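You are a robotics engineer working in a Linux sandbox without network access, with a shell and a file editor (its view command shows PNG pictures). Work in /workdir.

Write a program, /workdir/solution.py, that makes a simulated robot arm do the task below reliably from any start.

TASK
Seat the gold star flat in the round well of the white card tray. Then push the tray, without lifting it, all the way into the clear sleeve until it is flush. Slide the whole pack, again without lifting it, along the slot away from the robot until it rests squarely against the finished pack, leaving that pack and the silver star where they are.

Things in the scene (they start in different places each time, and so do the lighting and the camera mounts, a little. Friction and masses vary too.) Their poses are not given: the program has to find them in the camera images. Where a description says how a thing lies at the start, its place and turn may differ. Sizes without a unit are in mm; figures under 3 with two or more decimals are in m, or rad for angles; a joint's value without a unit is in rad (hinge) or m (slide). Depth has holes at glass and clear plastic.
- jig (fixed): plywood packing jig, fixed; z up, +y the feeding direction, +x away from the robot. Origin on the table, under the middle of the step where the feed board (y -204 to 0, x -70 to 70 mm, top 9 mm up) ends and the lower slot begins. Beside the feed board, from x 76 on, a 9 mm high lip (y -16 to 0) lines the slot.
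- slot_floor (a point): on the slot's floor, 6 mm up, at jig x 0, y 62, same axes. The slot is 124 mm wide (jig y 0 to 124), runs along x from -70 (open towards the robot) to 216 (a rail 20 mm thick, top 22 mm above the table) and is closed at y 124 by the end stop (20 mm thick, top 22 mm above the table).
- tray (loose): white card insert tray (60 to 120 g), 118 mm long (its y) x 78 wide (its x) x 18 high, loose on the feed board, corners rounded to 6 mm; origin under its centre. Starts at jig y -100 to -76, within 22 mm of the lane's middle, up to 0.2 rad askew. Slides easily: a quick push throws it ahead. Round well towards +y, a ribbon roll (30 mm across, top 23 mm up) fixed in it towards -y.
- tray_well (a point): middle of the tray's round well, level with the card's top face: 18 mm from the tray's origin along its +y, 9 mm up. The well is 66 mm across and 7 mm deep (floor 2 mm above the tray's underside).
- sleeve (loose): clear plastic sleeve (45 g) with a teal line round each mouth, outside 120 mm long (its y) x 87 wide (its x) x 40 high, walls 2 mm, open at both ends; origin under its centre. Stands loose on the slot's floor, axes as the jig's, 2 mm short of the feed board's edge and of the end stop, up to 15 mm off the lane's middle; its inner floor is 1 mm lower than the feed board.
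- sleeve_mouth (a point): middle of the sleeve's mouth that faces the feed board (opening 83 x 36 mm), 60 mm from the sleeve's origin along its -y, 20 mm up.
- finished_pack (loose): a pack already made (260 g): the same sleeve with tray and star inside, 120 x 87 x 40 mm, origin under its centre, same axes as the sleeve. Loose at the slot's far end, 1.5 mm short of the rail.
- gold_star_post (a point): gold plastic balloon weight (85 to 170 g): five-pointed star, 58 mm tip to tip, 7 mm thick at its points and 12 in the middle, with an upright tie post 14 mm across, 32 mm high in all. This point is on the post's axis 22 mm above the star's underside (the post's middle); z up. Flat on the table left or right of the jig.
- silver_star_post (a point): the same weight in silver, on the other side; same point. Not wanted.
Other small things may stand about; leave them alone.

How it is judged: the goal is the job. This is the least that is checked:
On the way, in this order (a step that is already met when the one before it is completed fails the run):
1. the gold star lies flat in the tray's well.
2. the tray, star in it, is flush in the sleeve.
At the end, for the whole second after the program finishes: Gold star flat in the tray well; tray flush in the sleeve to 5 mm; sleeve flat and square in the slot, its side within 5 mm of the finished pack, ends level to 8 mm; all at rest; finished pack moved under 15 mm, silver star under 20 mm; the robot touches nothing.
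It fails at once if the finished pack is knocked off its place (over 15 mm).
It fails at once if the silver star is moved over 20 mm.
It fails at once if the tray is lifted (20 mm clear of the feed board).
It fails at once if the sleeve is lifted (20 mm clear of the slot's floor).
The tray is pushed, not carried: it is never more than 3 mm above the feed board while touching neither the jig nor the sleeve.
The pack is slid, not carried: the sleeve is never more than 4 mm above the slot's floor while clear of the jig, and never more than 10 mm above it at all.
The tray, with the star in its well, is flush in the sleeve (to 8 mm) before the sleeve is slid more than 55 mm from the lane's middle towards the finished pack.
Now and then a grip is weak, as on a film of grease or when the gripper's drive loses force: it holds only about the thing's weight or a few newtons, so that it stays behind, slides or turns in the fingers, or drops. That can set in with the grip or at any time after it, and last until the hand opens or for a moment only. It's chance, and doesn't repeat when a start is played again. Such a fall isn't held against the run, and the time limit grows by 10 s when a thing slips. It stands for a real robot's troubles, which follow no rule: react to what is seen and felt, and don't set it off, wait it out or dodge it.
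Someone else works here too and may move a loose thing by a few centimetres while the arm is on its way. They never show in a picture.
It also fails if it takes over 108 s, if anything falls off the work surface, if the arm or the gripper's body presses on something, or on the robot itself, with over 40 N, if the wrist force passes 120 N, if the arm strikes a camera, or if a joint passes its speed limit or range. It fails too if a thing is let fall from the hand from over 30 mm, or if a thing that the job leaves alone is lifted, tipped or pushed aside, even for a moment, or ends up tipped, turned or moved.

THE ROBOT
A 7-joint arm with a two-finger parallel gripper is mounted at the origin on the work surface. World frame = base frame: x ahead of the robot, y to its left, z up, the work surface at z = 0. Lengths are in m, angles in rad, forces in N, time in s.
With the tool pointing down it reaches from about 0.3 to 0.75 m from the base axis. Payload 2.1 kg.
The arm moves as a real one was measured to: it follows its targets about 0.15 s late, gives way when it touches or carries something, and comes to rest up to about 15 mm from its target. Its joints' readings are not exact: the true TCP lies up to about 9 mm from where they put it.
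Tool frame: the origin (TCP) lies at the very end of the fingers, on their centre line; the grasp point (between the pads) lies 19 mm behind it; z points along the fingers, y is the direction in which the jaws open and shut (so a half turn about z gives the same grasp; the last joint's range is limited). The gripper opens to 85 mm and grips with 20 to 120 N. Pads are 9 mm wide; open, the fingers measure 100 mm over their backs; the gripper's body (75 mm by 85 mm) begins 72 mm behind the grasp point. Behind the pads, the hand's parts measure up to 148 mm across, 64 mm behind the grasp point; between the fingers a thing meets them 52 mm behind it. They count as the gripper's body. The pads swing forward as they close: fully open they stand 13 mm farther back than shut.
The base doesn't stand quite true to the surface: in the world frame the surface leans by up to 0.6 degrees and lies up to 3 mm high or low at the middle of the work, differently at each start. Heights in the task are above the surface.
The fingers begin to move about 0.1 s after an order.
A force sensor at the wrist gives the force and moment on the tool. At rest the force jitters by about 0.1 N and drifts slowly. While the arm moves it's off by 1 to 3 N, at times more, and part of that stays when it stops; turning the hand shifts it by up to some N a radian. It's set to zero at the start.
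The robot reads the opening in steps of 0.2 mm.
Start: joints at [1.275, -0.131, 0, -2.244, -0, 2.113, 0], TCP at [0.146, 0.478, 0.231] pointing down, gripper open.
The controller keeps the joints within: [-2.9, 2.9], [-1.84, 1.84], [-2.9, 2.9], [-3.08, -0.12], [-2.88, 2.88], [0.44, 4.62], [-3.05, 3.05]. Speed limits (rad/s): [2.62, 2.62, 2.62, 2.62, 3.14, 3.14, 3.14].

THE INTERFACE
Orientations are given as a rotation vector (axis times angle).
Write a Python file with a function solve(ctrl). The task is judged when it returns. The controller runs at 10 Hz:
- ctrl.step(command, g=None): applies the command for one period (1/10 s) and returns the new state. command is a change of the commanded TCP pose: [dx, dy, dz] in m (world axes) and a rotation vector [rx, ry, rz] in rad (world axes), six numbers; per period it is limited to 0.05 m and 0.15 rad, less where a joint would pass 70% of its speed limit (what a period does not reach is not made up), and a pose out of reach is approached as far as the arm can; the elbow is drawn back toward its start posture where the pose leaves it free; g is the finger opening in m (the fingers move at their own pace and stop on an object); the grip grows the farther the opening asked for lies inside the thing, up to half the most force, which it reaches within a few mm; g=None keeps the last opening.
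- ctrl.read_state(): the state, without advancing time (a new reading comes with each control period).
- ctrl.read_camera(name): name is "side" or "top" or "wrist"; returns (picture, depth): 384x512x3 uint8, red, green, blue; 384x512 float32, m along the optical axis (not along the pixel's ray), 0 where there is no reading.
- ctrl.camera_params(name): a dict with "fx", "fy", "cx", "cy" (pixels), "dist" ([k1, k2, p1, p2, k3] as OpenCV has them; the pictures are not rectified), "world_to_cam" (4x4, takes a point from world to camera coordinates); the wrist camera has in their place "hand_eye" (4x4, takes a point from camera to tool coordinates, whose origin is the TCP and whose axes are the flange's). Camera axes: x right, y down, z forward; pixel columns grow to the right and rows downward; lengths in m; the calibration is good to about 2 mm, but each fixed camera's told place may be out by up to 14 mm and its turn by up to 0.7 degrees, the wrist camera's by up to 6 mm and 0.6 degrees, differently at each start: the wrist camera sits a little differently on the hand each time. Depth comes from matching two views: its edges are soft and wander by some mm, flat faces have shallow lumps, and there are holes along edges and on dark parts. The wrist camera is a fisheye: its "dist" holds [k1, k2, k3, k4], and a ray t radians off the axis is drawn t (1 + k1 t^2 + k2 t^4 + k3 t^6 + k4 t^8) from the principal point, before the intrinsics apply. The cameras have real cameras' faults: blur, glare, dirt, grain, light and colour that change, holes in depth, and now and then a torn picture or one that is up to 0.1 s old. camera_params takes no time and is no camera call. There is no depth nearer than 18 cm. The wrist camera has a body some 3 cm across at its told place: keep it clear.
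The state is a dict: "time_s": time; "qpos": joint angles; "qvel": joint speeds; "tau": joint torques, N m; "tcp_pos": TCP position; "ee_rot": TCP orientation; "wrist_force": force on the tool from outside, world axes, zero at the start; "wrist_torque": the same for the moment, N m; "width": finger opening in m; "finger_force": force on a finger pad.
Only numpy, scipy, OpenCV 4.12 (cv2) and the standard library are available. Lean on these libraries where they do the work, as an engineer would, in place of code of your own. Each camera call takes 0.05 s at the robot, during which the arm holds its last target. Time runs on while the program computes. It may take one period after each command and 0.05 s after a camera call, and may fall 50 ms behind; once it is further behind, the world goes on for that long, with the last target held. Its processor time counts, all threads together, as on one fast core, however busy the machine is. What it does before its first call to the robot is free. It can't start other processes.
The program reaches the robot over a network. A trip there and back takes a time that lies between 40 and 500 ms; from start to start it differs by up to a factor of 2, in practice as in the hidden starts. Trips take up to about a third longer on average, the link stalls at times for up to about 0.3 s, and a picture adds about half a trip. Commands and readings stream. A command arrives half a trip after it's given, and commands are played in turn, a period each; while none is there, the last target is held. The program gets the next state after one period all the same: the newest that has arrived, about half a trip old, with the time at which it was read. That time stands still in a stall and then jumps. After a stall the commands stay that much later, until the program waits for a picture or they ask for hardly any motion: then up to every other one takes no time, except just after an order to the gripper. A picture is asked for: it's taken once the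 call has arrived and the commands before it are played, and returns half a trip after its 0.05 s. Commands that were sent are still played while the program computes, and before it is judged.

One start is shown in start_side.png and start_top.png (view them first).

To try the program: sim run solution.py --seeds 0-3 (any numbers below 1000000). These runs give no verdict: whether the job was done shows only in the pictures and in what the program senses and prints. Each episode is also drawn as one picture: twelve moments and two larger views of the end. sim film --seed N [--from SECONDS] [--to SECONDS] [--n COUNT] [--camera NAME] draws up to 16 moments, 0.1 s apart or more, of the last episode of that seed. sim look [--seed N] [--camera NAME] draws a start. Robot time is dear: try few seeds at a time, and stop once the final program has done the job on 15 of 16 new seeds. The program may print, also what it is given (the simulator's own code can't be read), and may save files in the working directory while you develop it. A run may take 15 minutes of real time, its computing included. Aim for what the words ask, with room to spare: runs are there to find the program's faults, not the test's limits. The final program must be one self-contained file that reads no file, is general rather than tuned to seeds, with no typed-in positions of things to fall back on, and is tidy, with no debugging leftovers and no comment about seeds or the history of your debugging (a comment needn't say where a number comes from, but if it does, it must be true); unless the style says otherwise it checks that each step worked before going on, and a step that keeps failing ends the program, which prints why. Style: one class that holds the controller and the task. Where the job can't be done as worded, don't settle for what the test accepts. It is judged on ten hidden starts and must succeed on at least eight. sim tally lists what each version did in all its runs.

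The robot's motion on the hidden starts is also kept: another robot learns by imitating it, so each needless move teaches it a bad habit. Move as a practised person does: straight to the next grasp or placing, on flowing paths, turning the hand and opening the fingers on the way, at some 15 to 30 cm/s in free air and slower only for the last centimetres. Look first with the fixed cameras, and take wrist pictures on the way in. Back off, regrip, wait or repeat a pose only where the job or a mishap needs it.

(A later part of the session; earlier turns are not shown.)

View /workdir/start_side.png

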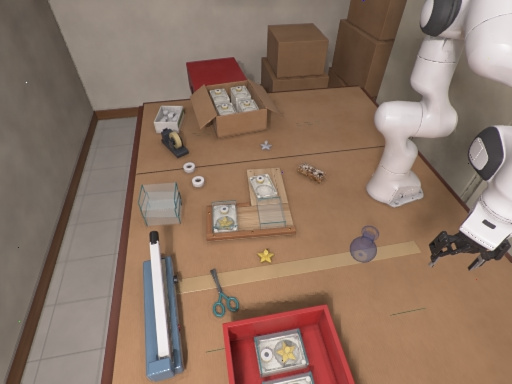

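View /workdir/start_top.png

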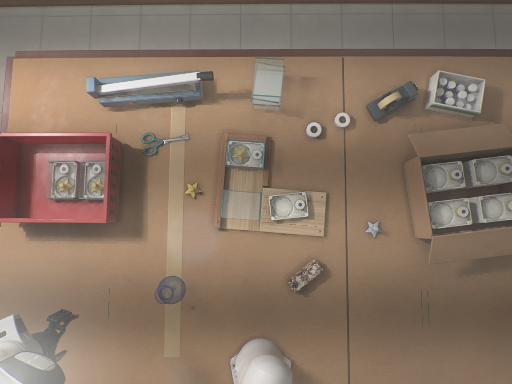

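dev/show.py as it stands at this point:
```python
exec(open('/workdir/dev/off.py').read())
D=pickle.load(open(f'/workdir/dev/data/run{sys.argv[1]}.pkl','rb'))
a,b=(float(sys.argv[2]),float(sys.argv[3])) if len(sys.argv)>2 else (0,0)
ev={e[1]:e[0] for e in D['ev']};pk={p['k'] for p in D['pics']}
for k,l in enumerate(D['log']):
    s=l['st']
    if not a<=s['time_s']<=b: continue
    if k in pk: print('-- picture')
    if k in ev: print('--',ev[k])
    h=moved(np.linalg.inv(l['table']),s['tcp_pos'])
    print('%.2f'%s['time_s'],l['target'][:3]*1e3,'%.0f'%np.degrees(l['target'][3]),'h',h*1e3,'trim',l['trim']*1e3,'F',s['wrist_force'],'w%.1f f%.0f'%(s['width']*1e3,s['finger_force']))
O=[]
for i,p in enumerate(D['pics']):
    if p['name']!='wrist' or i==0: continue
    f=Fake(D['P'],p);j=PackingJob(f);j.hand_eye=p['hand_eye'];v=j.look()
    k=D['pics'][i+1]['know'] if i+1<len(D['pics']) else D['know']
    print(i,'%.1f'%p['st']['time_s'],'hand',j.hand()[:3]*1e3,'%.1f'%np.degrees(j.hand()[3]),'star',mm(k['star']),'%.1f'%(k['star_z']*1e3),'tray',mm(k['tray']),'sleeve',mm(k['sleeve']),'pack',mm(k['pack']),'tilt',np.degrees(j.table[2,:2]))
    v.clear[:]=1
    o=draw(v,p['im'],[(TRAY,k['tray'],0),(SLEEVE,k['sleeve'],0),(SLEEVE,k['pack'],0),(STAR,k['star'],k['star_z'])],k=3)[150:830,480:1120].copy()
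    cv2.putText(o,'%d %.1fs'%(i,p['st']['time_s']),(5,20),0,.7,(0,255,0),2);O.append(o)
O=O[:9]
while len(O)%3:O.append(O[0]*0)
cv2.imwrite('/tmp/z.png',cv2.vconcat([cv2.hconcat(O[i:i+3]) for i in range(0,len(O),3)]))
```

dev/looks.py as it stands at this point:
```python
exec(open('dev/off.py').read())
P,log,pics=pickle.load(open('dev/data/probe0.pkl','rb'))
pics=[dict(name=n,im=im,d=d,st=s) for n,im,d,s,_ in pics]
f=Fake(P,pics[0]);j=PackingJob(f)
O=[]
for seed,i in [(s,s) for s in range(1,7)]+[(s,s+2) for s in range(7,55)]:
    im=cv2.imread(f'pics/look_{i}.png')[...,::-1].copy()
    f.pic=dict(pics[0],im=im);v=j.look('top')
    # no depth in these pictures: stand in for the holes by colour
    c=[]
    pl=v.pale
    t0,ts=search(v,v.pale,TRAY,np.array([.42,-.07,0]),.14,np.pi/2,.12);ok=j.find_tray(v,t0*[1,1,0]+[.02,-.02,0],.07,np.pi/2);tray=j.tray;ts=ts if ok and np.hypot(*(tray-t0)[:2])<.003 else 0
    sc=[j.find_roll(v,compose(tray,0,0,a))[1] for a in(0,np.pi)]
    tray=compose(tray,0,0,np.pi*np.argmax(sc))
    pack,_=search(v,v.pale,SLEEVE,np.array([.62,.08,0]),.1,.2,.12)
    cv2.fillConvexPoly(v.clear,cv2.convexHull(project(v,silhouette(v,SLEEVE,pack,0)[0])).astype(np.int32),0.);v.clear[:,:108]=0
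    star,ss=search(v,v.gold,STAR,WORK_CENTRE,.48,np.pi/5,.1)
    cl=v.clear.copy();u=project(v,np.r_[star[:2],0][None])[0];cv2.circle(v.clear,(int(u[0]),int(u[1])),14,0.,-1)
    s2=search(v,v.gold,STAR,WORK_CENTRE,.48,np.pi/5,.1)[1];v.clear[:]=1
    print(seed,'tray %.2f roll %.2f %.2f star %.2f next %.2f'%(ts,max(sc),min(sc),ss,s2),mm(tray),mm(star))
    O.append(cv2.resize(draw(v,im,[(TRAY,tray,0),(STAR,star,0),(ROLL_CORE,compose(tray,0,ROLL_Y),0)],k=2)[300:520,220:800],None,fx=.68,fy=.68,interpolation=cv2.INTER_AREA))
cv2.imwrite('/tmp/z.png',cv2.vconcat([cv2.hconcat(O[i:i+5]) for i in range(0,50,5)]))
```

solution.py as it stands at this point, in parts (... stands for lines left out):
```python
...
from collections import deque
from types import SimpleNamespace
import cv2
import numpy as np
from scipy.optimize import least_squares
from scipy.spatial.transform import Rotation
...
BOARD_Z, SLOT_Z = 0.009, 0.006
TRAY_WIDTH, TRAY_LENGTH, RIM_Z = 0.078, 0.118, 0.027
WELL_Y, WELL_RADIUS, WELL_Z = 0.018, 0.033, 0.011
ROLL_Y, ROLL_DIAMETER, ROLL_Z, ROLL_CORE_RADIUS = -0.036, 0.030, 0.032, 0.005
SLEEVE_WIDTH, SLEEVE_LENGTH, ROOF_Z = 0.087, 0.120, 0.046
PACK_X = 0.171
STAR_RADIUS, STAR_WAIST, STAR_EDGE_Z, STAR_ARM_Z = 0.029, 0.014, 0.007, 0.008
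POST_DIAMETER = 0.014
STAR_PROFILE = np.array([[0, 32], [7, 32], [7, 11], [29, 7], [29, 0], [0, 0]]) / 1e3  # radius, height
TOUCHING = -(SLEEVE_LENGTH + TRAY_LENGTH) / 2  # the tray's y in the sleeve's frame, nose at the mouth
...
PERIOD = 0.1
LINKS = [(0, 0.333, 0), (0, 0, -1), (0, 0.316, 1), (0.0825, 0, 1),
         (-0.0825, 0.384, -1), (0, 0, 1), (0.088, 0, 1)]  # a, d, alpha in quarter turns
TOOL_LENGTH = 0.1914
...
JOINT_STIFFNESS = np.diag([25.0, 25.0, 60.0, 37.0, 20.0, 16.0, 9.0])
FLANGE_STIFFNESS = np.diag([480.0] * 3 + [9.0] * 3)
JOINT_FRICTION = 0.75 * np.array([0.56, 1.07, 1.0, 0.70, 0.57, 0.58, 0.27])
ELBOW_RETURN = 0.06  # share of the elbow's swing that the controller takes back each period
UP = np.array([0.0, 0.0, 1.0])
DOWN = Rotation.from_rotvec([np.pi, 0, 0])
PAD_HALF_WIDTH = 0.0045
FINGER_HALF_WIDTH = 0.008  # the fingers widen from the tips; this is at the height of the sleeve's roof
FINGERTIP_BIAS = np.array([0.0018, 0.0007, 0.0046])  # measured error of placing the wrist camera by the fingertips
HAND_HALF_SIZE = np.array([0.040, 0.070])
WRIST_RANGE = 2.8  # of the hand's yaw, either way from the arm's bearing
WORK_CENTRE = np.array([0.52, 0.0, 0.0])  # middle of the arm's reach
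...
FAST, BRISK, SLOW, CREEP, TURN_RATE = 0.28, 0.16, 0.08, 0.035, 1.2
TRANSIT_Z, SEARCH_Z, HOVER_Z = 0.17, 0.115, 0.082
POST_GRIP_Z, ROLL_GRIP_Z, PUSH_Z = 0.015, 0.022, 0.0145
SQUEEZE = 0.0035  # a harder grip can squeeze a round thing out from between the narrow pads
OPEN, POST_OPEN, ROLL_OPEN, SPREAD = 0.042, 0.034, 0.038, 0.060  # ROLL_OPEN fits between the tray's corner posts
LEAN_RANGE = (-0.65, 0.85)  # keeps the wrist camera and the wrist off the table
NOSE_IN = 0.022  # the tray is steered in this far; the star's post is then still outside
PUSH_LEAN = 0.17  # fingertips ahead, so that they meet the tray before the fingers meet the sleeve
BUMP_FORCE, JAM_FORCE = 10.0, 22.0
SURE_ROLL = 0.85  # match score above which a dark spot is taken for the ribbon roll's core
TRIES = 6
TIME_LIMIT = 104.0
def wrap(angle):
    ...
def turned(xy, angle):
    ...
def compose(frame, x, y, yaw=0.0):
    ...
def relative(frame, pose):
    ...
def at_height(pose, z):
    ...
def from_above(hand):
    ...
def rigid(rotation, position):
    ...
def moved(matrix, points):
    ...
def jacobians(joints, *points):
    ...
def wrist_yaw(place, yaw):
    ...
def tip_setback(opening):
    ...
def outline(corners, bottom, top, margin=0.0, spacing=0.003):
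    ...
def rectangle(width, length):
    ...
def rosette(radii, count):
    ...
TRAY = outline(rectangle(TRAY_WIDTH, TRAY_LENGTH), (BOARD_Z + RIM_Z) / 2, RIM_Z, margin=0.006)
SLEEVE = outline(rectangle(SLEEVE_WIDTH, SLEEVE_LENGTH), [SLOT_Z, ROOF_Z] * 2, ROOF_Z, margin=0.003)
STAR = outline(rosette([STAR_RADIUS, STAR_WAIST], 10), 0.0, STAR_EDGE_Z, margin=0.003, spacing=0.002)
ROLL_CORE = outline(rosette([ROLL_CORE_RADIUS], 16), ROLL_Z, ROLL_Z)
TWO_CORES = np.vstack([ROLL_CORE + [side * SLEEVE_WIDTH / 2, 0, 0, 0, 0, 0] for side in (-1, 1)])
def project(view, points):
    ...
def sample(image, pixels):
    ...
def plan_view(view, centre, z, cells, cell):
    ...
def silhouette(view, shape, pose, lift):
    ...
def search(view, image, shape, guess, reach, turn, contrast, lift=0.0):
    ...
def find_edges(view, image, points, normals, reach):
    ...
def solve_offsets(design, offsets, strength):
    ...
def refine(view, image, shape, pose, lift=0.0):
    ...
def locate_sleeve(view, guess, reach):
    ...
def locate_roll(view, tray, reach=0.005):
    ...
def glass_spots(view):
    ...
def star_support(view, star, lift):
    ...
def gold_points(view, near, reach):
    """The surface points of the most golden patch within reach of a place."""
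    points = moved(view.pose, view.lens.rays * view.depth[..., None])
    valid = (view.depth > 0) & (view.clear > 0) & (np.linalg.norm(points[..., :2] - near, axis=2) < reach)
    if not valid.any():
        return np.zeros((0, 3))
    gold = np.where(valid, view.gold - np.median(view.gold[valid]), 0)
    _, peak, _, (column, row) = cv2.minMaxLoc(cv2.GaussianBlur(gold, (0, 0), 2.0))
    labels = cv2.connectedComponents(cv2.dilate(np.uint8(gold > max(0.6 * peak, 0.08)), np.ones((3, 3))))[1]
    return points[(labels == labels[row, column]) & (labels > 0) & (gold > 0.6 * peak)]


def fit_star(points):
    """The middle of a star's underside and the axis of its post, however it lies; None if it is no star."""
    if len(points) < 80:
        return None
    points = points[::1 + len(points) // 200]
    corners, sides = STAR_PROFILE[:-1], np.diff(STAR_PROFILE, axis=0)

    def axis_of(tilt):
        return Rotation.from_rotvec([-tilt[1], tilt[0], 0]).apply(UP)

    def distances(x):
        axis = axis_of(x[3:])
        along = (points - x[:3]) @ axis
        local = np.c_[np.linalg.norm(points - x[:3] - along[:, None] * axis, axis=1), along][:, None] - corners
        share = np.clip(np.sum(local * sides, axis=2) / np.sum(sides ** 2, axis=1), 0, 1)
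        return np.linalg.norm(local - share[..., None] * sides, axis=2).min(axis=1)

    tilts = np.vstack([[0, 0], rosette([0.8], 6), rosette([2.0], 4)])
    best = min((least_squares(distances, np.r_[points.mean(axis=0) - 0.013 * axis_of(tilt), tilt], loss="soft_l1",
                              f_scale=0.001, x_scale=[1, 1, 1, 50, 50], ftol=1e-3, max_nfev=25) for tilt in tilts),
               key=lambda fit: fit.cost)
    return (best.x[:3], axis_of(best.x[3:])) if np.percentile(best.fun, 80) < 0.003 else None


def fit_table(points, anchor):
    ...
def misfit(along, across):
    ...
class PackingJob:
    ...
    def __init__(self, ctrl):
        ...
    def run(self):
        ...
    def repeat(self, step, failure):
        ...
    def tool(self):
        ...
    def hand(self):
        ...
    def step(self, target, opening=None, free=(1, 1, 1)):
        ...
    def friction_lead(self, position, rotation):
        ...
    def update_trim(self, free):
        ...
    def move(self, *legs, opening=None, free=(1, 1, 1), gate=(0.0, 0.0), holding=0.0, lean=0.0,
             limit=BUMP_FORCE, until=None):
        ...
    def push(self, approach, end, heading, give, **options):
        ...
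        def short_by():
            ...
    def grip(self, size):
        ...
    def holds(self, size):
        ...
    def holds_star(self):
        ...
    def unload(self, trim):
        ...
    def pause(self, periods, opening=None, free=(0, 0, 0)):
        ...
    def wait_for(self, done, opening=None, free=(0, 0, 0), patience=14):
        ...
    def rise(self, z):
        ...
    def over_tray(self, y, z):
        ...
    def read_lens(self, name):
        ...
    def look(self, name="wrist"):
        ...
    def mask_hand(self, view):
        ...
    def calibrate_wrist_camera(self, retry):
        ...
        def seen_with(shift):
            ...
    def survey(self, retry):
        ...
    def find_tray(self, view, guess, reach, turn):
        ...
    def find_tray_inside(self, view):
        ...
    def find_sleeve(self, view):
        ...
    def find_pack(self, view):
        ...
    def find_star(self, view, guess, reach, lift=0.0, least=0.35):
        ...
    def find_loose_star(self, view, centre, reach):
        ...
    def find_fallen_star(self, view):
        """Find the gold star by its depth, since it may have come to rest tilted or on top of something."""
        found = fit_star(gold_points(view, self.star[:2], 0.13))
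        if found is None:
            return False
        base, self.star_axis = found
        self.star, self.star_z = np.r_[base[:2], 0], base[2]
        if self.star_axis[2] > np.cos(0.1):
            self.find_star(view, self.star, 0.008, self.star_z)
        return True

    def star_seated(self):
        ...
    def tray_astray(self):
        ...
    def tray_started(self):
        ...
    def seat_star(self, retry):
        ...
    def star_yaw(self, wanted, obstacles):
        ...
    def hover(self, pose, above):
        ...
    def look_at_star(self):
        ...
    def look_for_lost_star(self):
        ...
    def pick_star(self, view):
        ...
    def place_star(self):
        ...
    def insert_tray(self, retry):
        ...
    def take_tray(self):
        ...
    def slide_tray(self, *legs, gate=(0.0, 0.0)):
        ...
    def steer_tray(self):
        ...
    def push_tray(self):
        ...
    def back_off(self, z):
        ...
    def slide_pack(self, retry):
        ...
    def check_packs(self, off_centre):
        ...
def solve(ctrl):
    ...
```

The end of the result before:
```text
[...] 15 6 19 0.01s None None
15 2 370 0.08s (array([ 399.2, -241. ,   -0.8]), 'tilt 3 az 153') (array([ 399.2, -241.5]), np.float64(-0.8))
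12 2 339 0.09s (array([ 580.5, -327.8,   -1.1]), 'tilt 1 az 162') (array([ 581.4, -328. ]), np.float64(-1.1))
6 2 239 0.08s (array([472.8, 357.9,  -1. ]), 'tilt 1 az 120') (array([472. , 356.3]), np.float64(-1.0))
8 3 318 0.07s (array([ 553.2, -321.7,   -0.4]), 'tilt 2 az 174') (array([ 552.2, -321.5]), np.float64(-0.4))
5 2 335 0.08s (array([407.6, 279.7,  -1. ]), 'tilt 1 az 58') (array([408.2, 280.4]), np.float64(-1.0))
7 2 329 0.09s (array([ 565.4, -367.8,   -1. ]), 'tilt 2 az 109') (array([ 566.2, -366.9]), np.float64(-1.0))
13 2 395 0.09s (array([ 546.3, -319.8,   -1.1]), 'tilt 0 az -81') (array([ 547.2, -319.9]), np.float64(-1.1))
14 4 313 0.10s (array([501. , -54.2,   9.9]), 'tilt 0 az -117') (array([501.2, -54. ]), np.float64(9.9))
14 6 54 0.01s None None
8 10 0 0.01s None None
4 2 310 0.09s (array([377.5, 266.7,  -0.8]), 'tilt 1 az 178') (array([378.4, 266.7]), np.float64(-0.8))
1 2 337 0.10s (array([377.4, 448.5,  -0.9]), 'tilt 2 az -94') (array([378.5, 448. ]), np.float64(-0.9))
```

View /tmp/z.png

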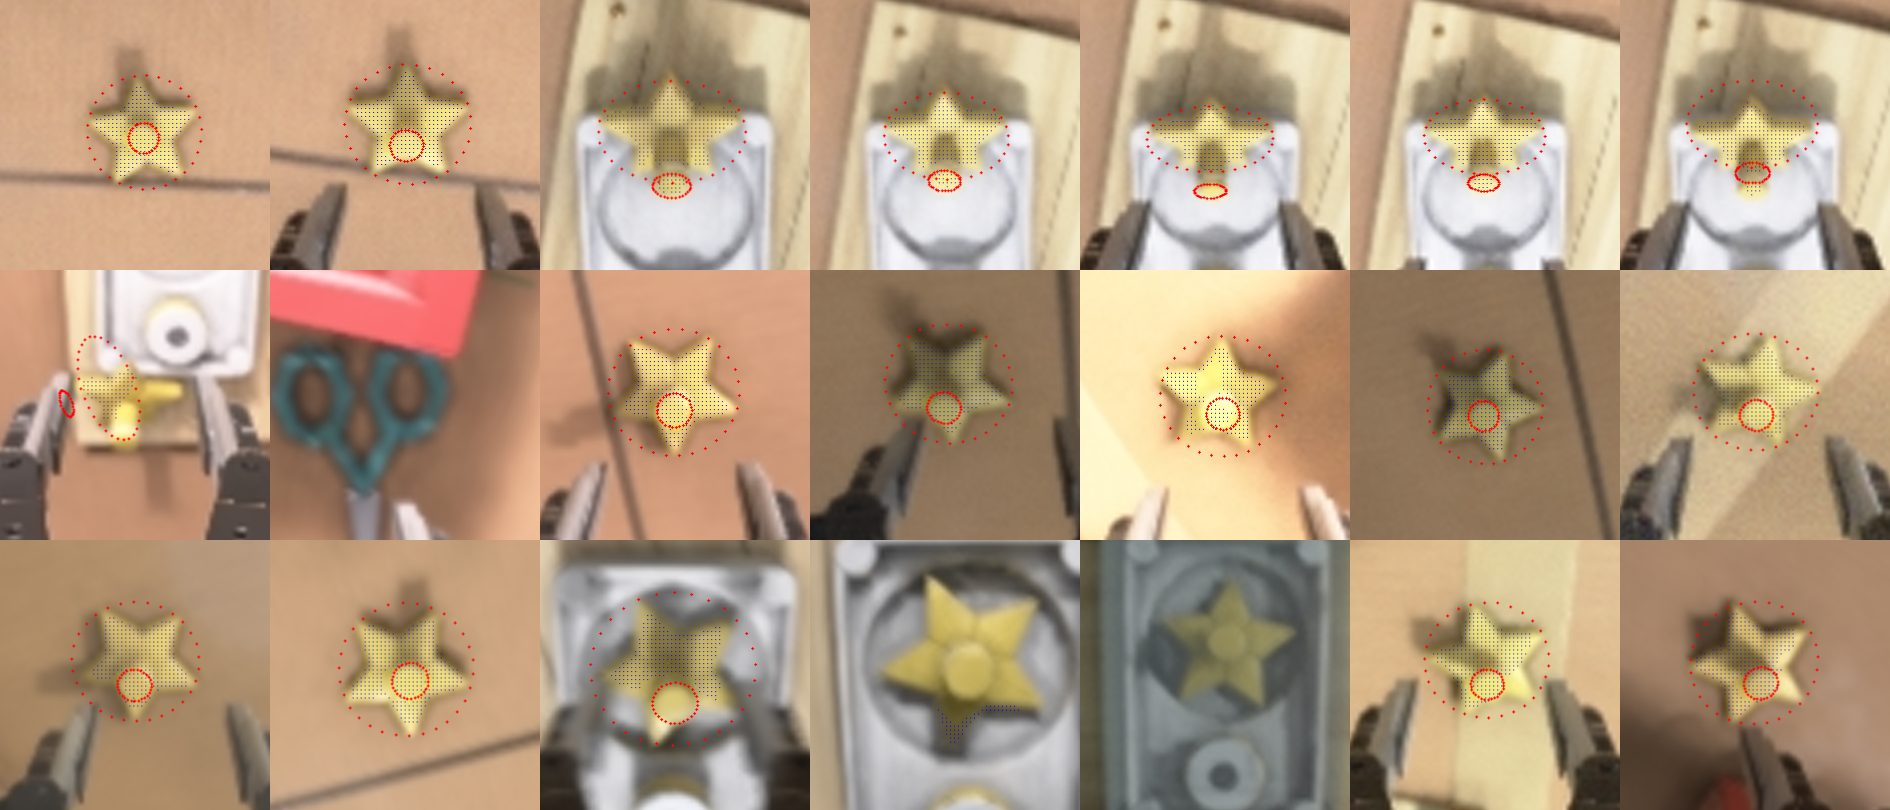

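```bash
cd /workdir; python3 - <<'E'
s=open('solution.py').read()
def R(a,b):
    global s
    assert s.count(a)==1,(s.count(a),a)
    s=s.replace(a,b)
R('''    labels = cv2.connectedComponents(cv2.dilate(np.uint8(gold > max(0.6 * peak, 0.08)), np.ones((3, 3))))[1]
    return points[(labels == labels[row, column]) & (labels > 0) & (gold > 0.6 * peak)]
''','''    patch = np.zeros(gold.shape, np.uint8)
    cv2.circle(patch, (column, row), 26, 1, cv2.FILLED)
    return points[(patch > 0) & (gold > max(0.6 * peak, 0.08))]
''')
R('if len(points) < 80:','if len(points) < 150:')
R('''        found = fit_star(gold_points(view, self.star[:2], 0.13))
        if found is None:
            return False
''','''        points = gold_points(view, self.star[:2], 0.13)
        found = fit_star(points)
        if found is None:
            if len(points) > 40:  # partly hidden: the next look is aimed at it
                self.star[:2] = np.median(points[:, :2], axis=0)
            return False
''')
open('solution.py','w').write(s)
E
python3 dev/fit3.py | cut -c1-90; python3 dev/looks.py 2>&1 | tail -3; sed -i 's/j.find_roll(/locate_roll(/' dev/looks.py; python3 dev/looks.py | awk '{print $3,$5,$6,$8,$10}' | sort -k4 | sed -n '1,5p;$p'
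(echo "DIST=0.06"; cat dev/f1.py) > /tmp/f.py; python3 dev/mk.py /tmp/f.py; sim run dev/rec.py --seeds 61,62
```

```text
16 3 307 0.10s (array([ 537., -300.,   -1.]), 'tilt 2 az -146') (array([ 537.3, -299.9]), 
16 4 337 0.10s (array([ 539.6, -299.7,   -0.7]), 'tilt 1 az -83') (array([ 539.9, -299.4])
16 5 397 0.11s (array([ 506. , -119.9,   24.2]), 'tilt 39 az 105') (array([ 505.3, -116.7]
16 6 305 0.10s (array([ 503.8, -118.7,   24.2]), 'tilt 40 az 104') (array([ 503.1, -115.9]
16 7 262 0.11s (array([ 507.6, -126.6,   29.2]), 'tilt 32 az 108') (array([ 507.8, -126.4]
16 8 263 0.10s (array([ 504.9, -119.5,   23.9]), 'tilt 39 az 105') (array([ 503.5, -115.5]
16 9 261 0.14s (array([ 508.1, -126.5,   28.7]), 'tilt 31 az 107') (array([ 508.2, -126.8]
15 3 94 0.01s None None
15 6 12 0.01s None None
15 2 370 0.09s (array([ 399.2, -241. ,   -0.8]), 'tilt 3 az 153') (array([ 399.2, -241.5])
12 2 339 0.10s (array([ 580.5, -327.8,   -1.1]), 'tilt 1 az 162') (array([ 581.4, -328. ])
6 2 239 0.09s (array([472.8, 357.9,  -1. ]), 'tilt 1 az 120') (array([472. , 356.3]), np.f
8 3 318 0.08s (array([ 553.2, -321.7,   -0.4]), 'tilt 2 az 174') (array([ 552.2, -321.5]),
5 2 335 0.09s (array([407.6, 279.7,  -1. ]), 'tilt 1 az 58') (array([408.2, 280.4]), np.fl
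7 2 329 0.10s (array([ 565.4, -367.8,   -1. ]), 'tilt 2 az 109') (array([ 566.2, -366.9]),
13 2 395 0.09s (array([ 546.3, -319.8,   -1.1]), 'tilt 0 az -81') (array([ 547.2, -319.9])
14 4 313 0.10s (array([501. , -54.2,   9.9]), 'tilt 0 az -117') (array([501.2, -54. ]), np
14 6 37 0.01s None None
8 10 0 0.01s None None
4 2 310 0.09s (array([377.5, 266.7,  -0.8]), 'tilt 1 az 178') (array([378.4, 266.7]), np.f
1 2 337 0.10s (array([377.4, 448.5,  -0.9]), 'tilt 2 az -94') (array([378.5, 448. ]), np.f
    sc=[j.find_roll(v,compose(tray,0,0,a))[1] for a in(0,np.pi)]
        ^^^^^^^^^^^
AttributeError: 'PackingJob' object has no attribute 'find_roll'
0.89 0.86 0.00 0.61 0.28
0.82 0.92 0.00 0.64 0.45
0.91 0.95 0.00 0.65 0.33
0.93 0.96 0.00 0.67 0.34
0.92 0.95 0.00 0.68 0.31
0.93 0.95 0.00 0.78 0.42
seed 61: ran (32.08 s, 0.6 s of it while the program computed)
  peaks (forces smoothed over 0.04 s; joint_speed as a share of its limit): {'wrist_N': 5.41, 'joint_speed': 0.62}; upsets: ['gold_star was moved 24 mm at 4.2 s']
  printed:
    fault at 9.2917
    10.4 s: the star slipped out of the fingers
    in well [ 8.3 -3. ] z 31.8
    17.5 s: the fingers missed the star's post
    in well [1.5 4.3] z 31.9
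    27.3 s: the star is not seen in the fingers
    28.4 s: the star is not seen in the fingers
    29.6 s: the star is not seen in the fingers
    30.7 s: the star is not seen in the fingers
    Stopped: the gold star could not be seated in the well
    run 18 cpu [0.02, 0.23, 0.04, 0.01, 0.19, 0.21, 0.02, 0.02, 0.02, 0] delay 0.50 handeye [-1.9 -2.5 -2.4]
seed 62: ran (35.03 s, 0.62 s of it while the program computed)
  peaks (forces smoothed over 0.04 s; joint_speed as a share of its limit): {'wrist_N': 10.52, 'joint_speed': 0.5}; upsets: ['gold_star was moved 25 mm at 3.7 s']
  printed:
    fault at 8.75
    9.3 s: the star was not brought to the tray
    in hand [2.5 2.7] h 15.4 15.4 w 11.1 f 31
    in well [ 0.1 -2.7] z 11.0
    flush [-0.2 -0.2  0. ]
    gap 0.5 across -1.3
    done
    run 17 cpu [0.03, 0.22, 0.04, 0.11, 0.11, 0.05, 0.07, 0.07, 0.06, 0] delay 0.42 handeye [-2.3 -1.1  1.3]
seed 61 drawn, picture: /workdir/pics/film_20_61.png
seed 62 drawn, picture: /workdir/pics/film_20_62.png
2 run
```

```bash
cd /workdir; python3 dev/show.py 18 9 28 | awk 'NR%3==0||/--/||/hand/' | cut -c1-130
```

View /tmp/z.png

```text
9.18 [ 509.4 -165.7   82. ] 98 h [ 542.1 -279.5   78.9] trim [ 0.6 -1.1  1.4] F [ 0.5 -1.8 -0.2] w11.3 f35
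9.51 [493.3 -87.6  82. ] 103 h [ 522.4 -187.2   76.6] trim [ 0.6 -1.1  1.4] F [ 0.2  0.3 -2.1] w11.3 f35
9.77 [487.9 -61.8  82. ] 105 h [ 505.5 -116.3   78.2] trim [ 0.6 -1.1  1.4] F [-0.4  0.5 -0.4] w19.9 f0
-- picture
10.70 [490.8 -64.4 102.2] 105 h [488.5 -61.   81.6] trim [ 0.3 -1.5  1.6] F [-0.1  0.3 -0.1] w10.6 f0
11.00 [492.7 -66.1 115. ] 105 h [491.8 -62.2  88. ] trim [-0.3 -1.7  1.8] F [-0.6  0.9 -0.7] w42.0 f0
-- picture
-- pick_star
11.95 [492.2 -67.  116.2] 102 h [490.8 -66.1 116.9] trim [-0.6 -1.7  1.8] F [-0.1  0.1  0. ] w42.0 f0
12.23 [492.1 -73.2 114. ] 84 h [491.3 -69.  116. ] trim [ 0.1 -1.1  1.7] F [ 0.1 -0.8  0.1] w34.0 f0
12.56 [492.1 -80.5 111.4] 64 h [491.2 -63.3 114.8] trim [-0.  -2.2  2.9] F [-0.5  0.4 -0.1] w34.0 f0
12.65 [492.1 -87.8 108.8] 43 h [487.3 -65.1 115. ] trim [ 1.3 -3.4  3. ] F [-1.7  0.5  0.1] w34.0 f0
13.13 [492.1 -95.1 106.2] 22 h [493.6 -83.  106.7] trim [ 1.8 -3.   2.9] F [ 0.1  0.5 -1.2] w34.0 f0
13.43 [ 492.  -102.4  103.6] 2 h [ 493.2 -101.7  111.5] trim [ 1.2 -2.5  2.3] F [-0.3  0.5  0.1] w34.0 f0
13.74 [ 492.  -109.7  101. ] -19 h [ 490.3 -112.9  103.4] trim [ 0.8 -0.2  0.8] F [ 0.7 -0.1 -0.5] w34.0 f0
14.04 [ 492.  -116.9   98.4] -40 h [ 488.2 -116.6  101.7] trim [ 2.7  2.5 -1.7] F [ 0.2 -0.4 -0.7] w34.0 f0
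14.35 [ 492.  -124.2   95.8] -60 h [ 489.  -120.8   95.9] trim [ 5.1  3.6 -1.3] F [ 0.1 -0.9 -1.1] w34.0 f0
14.66 [ 491.4 -127.3   86.8] -78 h [ 491.3 -126.5   90. ] trim [ 6.1  4.  -0.6] F [-0.2 -1.2 -1.1] w34.0 f0
14.94 [ 489.1 -115.    60.1] -80 h [ 498.3 -134.3   86.6] trim [ 5.3  4.5 -0. ] F [ 0.4 -1.6  0.3] w34.0 f0
15.23 [ 487.7 -106.7   51.3] -80 h [ 495.2 -127.    76. ] trim [2.6 7.3 0.3] F [-1.  -1.6  0.6] w34.0 f0
15.51 [486.4 -98.9  44.4] -80 h [ 492.9 -104.7   51.1] trim [1.6 6.5 0.2] F [-0.4 -0.4 -1.2] w34.0 f0
15.83 [486.4 -98.9  44.4] -80 h [491.8 -97.   46. ] trim [-1.2  5.6  0.1] F [-0.7 -0.5 -0.6] w34.0 f0
16.15 [486.4 -98.9  44.4] -80 h [488.3 -92.1  40.6] trim [-2.5  2.9  0.8] F [-0.3 -0.4 -0.7] w34.0 f0
16.44 [485.7 -95.2  41.1] -80 h [485.4 -94.4  41.7] trim [-1.8  1.2  2.5] F [-0.5 -0.5 -0.2] w34.0 f0
-- grip
16.85 [485.6 -94.3  40.3] -80 h [484.9 -95.6  43.2] trim [-1.1  0.3  2.5] F [-0.8 -1.  -0.1] w34.0 f0
17.25 [485.6 -94.3  40.3] -80 h [484.1 -93.9  40.3] trim [-1.1  0.3  2.5] F [-0.8 -0.9 -0.6] w14.4 f0
17.53 [485.6 -94.3  40.3] -80 h [484.3 -94.2  40.9] trim [-1.1  0.3  2.5] F [-0.9 -1.  -0.7] w10.6 f0
17.85 [485.6 -94.3  40.3] -80 h [484.6 -94.4  41.5] trim [-1.1  0.3  2.5] F [-0.9 -1.2 -0.6] w10.6 f0
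18.12 [485.7 -94.7  57.9] -80 h [484.7 -94.5  41.8] trim [-0.7  0.4  1.8] F [-1.  -1.  -0.7] w25.2 f0
18.41 [ 487.8 -107.2  105.6] -80 h [486.4 -95.9  38.4] trim [-0.4  0.5  1.8] F [-0.8 -1.8 -1.8] w42.0 f0
18.69 [ 488.6 -111.7  115. ] -80 h [493.5 -92.2  60.6] trim [-2.2  0.7  2.7] F [ 0.5 -0.2 -1.7] w42.0 f0
19.03 [ 488.6 -111.7  115. ] -80 h [ 491.5 -105.3  116.3] trim [-2.2  0.7  2.7] F [-0.5 -1.5  1.6] w42.0 f0
-- picture
-- pick_star
20.12 [ 488.6 -110.8  114.2] -77 h [ 485.6 -113.2  109.8] trim [-1.9 -0.2  3.2] F [-0.8 -0.6 -0.1] w42.0 f0
20.43 [ 487.8 -104.9  112.6] -60 h [ 484.1 -113.9  111.9] trim [-0.5  0.5  5.2] F [-1.1 -0.4 -0.5] w34.0 f0
20.73 [486.9 -98.1 110.8] -39 h [ 481.9 -109.3  119.3] trim [2.1 1.3 2.3] F [-2.  -0.8 -0.3] w34.0 f0
21.02 [486.  -91.2 108.9] -18 h [488.4 -95.8 113.4] trim [3.4 0.  0.8] F [-0.3 -1.7 -0.7] w34.0 f0
21.32 [485.1 -84.3 107.1] 2 h [488.2 -86.4 108.3] trim [ 2.2 -1.   0.5] F [-0.  -1.1 -0.1] w34.0 f0
21.62 [484.2 -77.4 105.2] 23 h [487.5 -76.2  97.8] trim [ 0.5 -2.8  1.8] F [ 0.6 -0.7 -0.6] w34.0 f0
21.92 [483.3 -70.6 103.4] 43 h [489.8 -70.8  99.8] trim [-2.7 -4.2  5.9] F [ 1.  -0.7 -0.7] w34.0 f0
22.23 [482.4 -63.7 101.5] 64 h [486.9 -66.5 104.1] trim [-4.4 -5.8  6.2] F [ 0.4 -0.1 -0.2] w34.0 f0
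22.52 [481.6 -56.8  99.7] 85 h [482.2 -63.9 103.5] trim [-5.5 -6.7  5.3] F [ 0.4 -0.1 -0.5] w34.0 f0
22.82 [481.3 -52.6  93.2] 103 h [478.8 -61.6  99.5] trim [-3.9 -6.5  5.8] F [-0.4  0.   0.2] w34.0 f0
23.11 [484.8 -62.9  66. ] 107 h [479.5 -60.3  96.7] trim [-3.1 -5.6  7.1] F [-0.3  0.6 -0.7] w34.0 f0
23.42 [487.3 -71.   55.2] 107 h [477.2 -68.1  81.3] trim [-3.1 -4.6  8.6] F [-1. -0. -1.] w34.0 f0
23.73 [489.5 -78.1  47.8] 107 h [481.3 -74.1  63.5] trim [-1.7 -3.2  7.2] F [-0.4  0.6 -0.3] w34.0 f0
23.97 [490.2 -80.3  45.5] 107 h [483.5 -78.6  59. ] trim [ 0.1 -0.2  5. ] F [-0.9  0.2 -0.4] w34.0 f0
24.32 [490.2 -80.3  45.5] 107 h [487.  -81.3  49.3] trim [0.7 0.6 4.4] F [-0.3  0.3 -0.3] w34.0 f0
24.59 [490.8 -82.   43.8] 107 h [489.  -79.2  48.3] trim [ 1.1 -0.5  4. ] F [-0.6  0.2 -0.2] w34.0 f0
24.93 [491.1 -83.3  42.5] 107 h [489.8 -80.   48.3] trim [ 1.4 -0.5  2.5] F [-0.2  0.4 -0.2] w34.0 f0
-- grip
25.13 [491.1 -83.3  42.5] 107 h [490.  -83.1  45.4] trim [ 1.4 -0.3  2.2] F [-0.4  0.1 -0.5] w34.0 f0
25.42 [491.1 -83.3  42.5] 107 h [493.3 -82.1  44.6] trim [ 1.4 -0.3  2.2] F [-1.4  0.3  1.7] w15.7 f3
-- place_star
25.62 [491.1 -83.3  43.8] 107 h [493.3 -82.6  44.7] trim [ 1.4 -0.3  2.2] F [-1.2  1.   1.1] w11.1 f24
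25.93 [490.3 -78.   70.3] 107 h [493.4 -82.5  44.2] trim [ 0.1 -0.8  0.8] F [-2.8  2.3  5.3] w11.1 f26
26.23 [488.  -64.2  82. ] 105 h [494.9 -87.3  52.7] trim [-0.7 -0.4  1.1] F [-0.1 -0.4 -1.8] w11.1 f23
26.52 [487.9 -63.8  82. ] 105 h [491.6 -72.9  80.5] trim [-0.7 -0.4  1.1] F [-0.2  1.  -0.7] w11.1 f24
26.82 [487.9 -63.8  82. ] 105 h [483.4 -67.8  80.2] trim [0.5 0.1 0.6] F [ 0.2 -0.5 -1.1] w11.1 f24
-- picture
-- place_star
27.67 [488.2 -63.9  82.4] 105 h [492.1 -64.7  79.5] trim [-0.9  0.2  2.4] F [-0.1  0.3 -1. ] w11.1 f24
27.91 [487.9 -63.8  82. ] 105 h [487.3 -66.1  81.1] trim [-0.9  0.6  3.1] F [-0.1 -0.1 -0.5] w11.1 f24
2 5.4 hand [ 539.4 -325.5   69.4] 88.9 star [500.4 -95.1  -9.4] 0.0 tray [490.  -69.6 194.9] sleeve [472.   87.    4.3] pack [645.
3 10.4 hand [488.3 -60.9  81.5] 104.6 star [500.4 -95.1  -9.4] 0.0 tray [490.  -69.6 194.9] sleeve [472.   87.    4.3] pack [645.5
4 11.6 hand [491.  -66.1 117. ] 104.6 star [483.5 -82.1   0. ] 31.8 tray [487.4 -65.5 195.7] sleeve [472.   87.    4.3] pack [645.
5 19.8 hand [ 485.3 -110.5  109.7] -79.6 star [482.  -68.2   0. ] 31.9 tray [490.  -71.5 195. ] sleeve [472.   87.    4.3] pack [6
6 27.3 hand [491.3 -67.1  81.7] 104.7 star [486.3 -65.3   0. ] 31.9 tray [490.  -71.5 195. ] sleeve [472.   87.    4.3] pack [645.
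7 28.4 hand [486.8 -63.2  77.9] 104.9 star [487.9 -62.7   0. ] 31.9 tray [490.  -71.5 195. ] sleeve [472.   87.    4.3] pack [645.
8 29.6 hand [488.6 -63.   82.4] 105.0 star [488.5 -63.5   0. ] 31.9 tray [490.  -71.5 195. ] sleeve [472.   87.    4.3] pack [645.
9 30.7 hand [488.4 -63.6  82.3] 104.9 star [488.5 -63.5   0. ] 31.9 tray [490.  -71.5 195. ] sleeve [472.   87.    4.3] pack [645.
```

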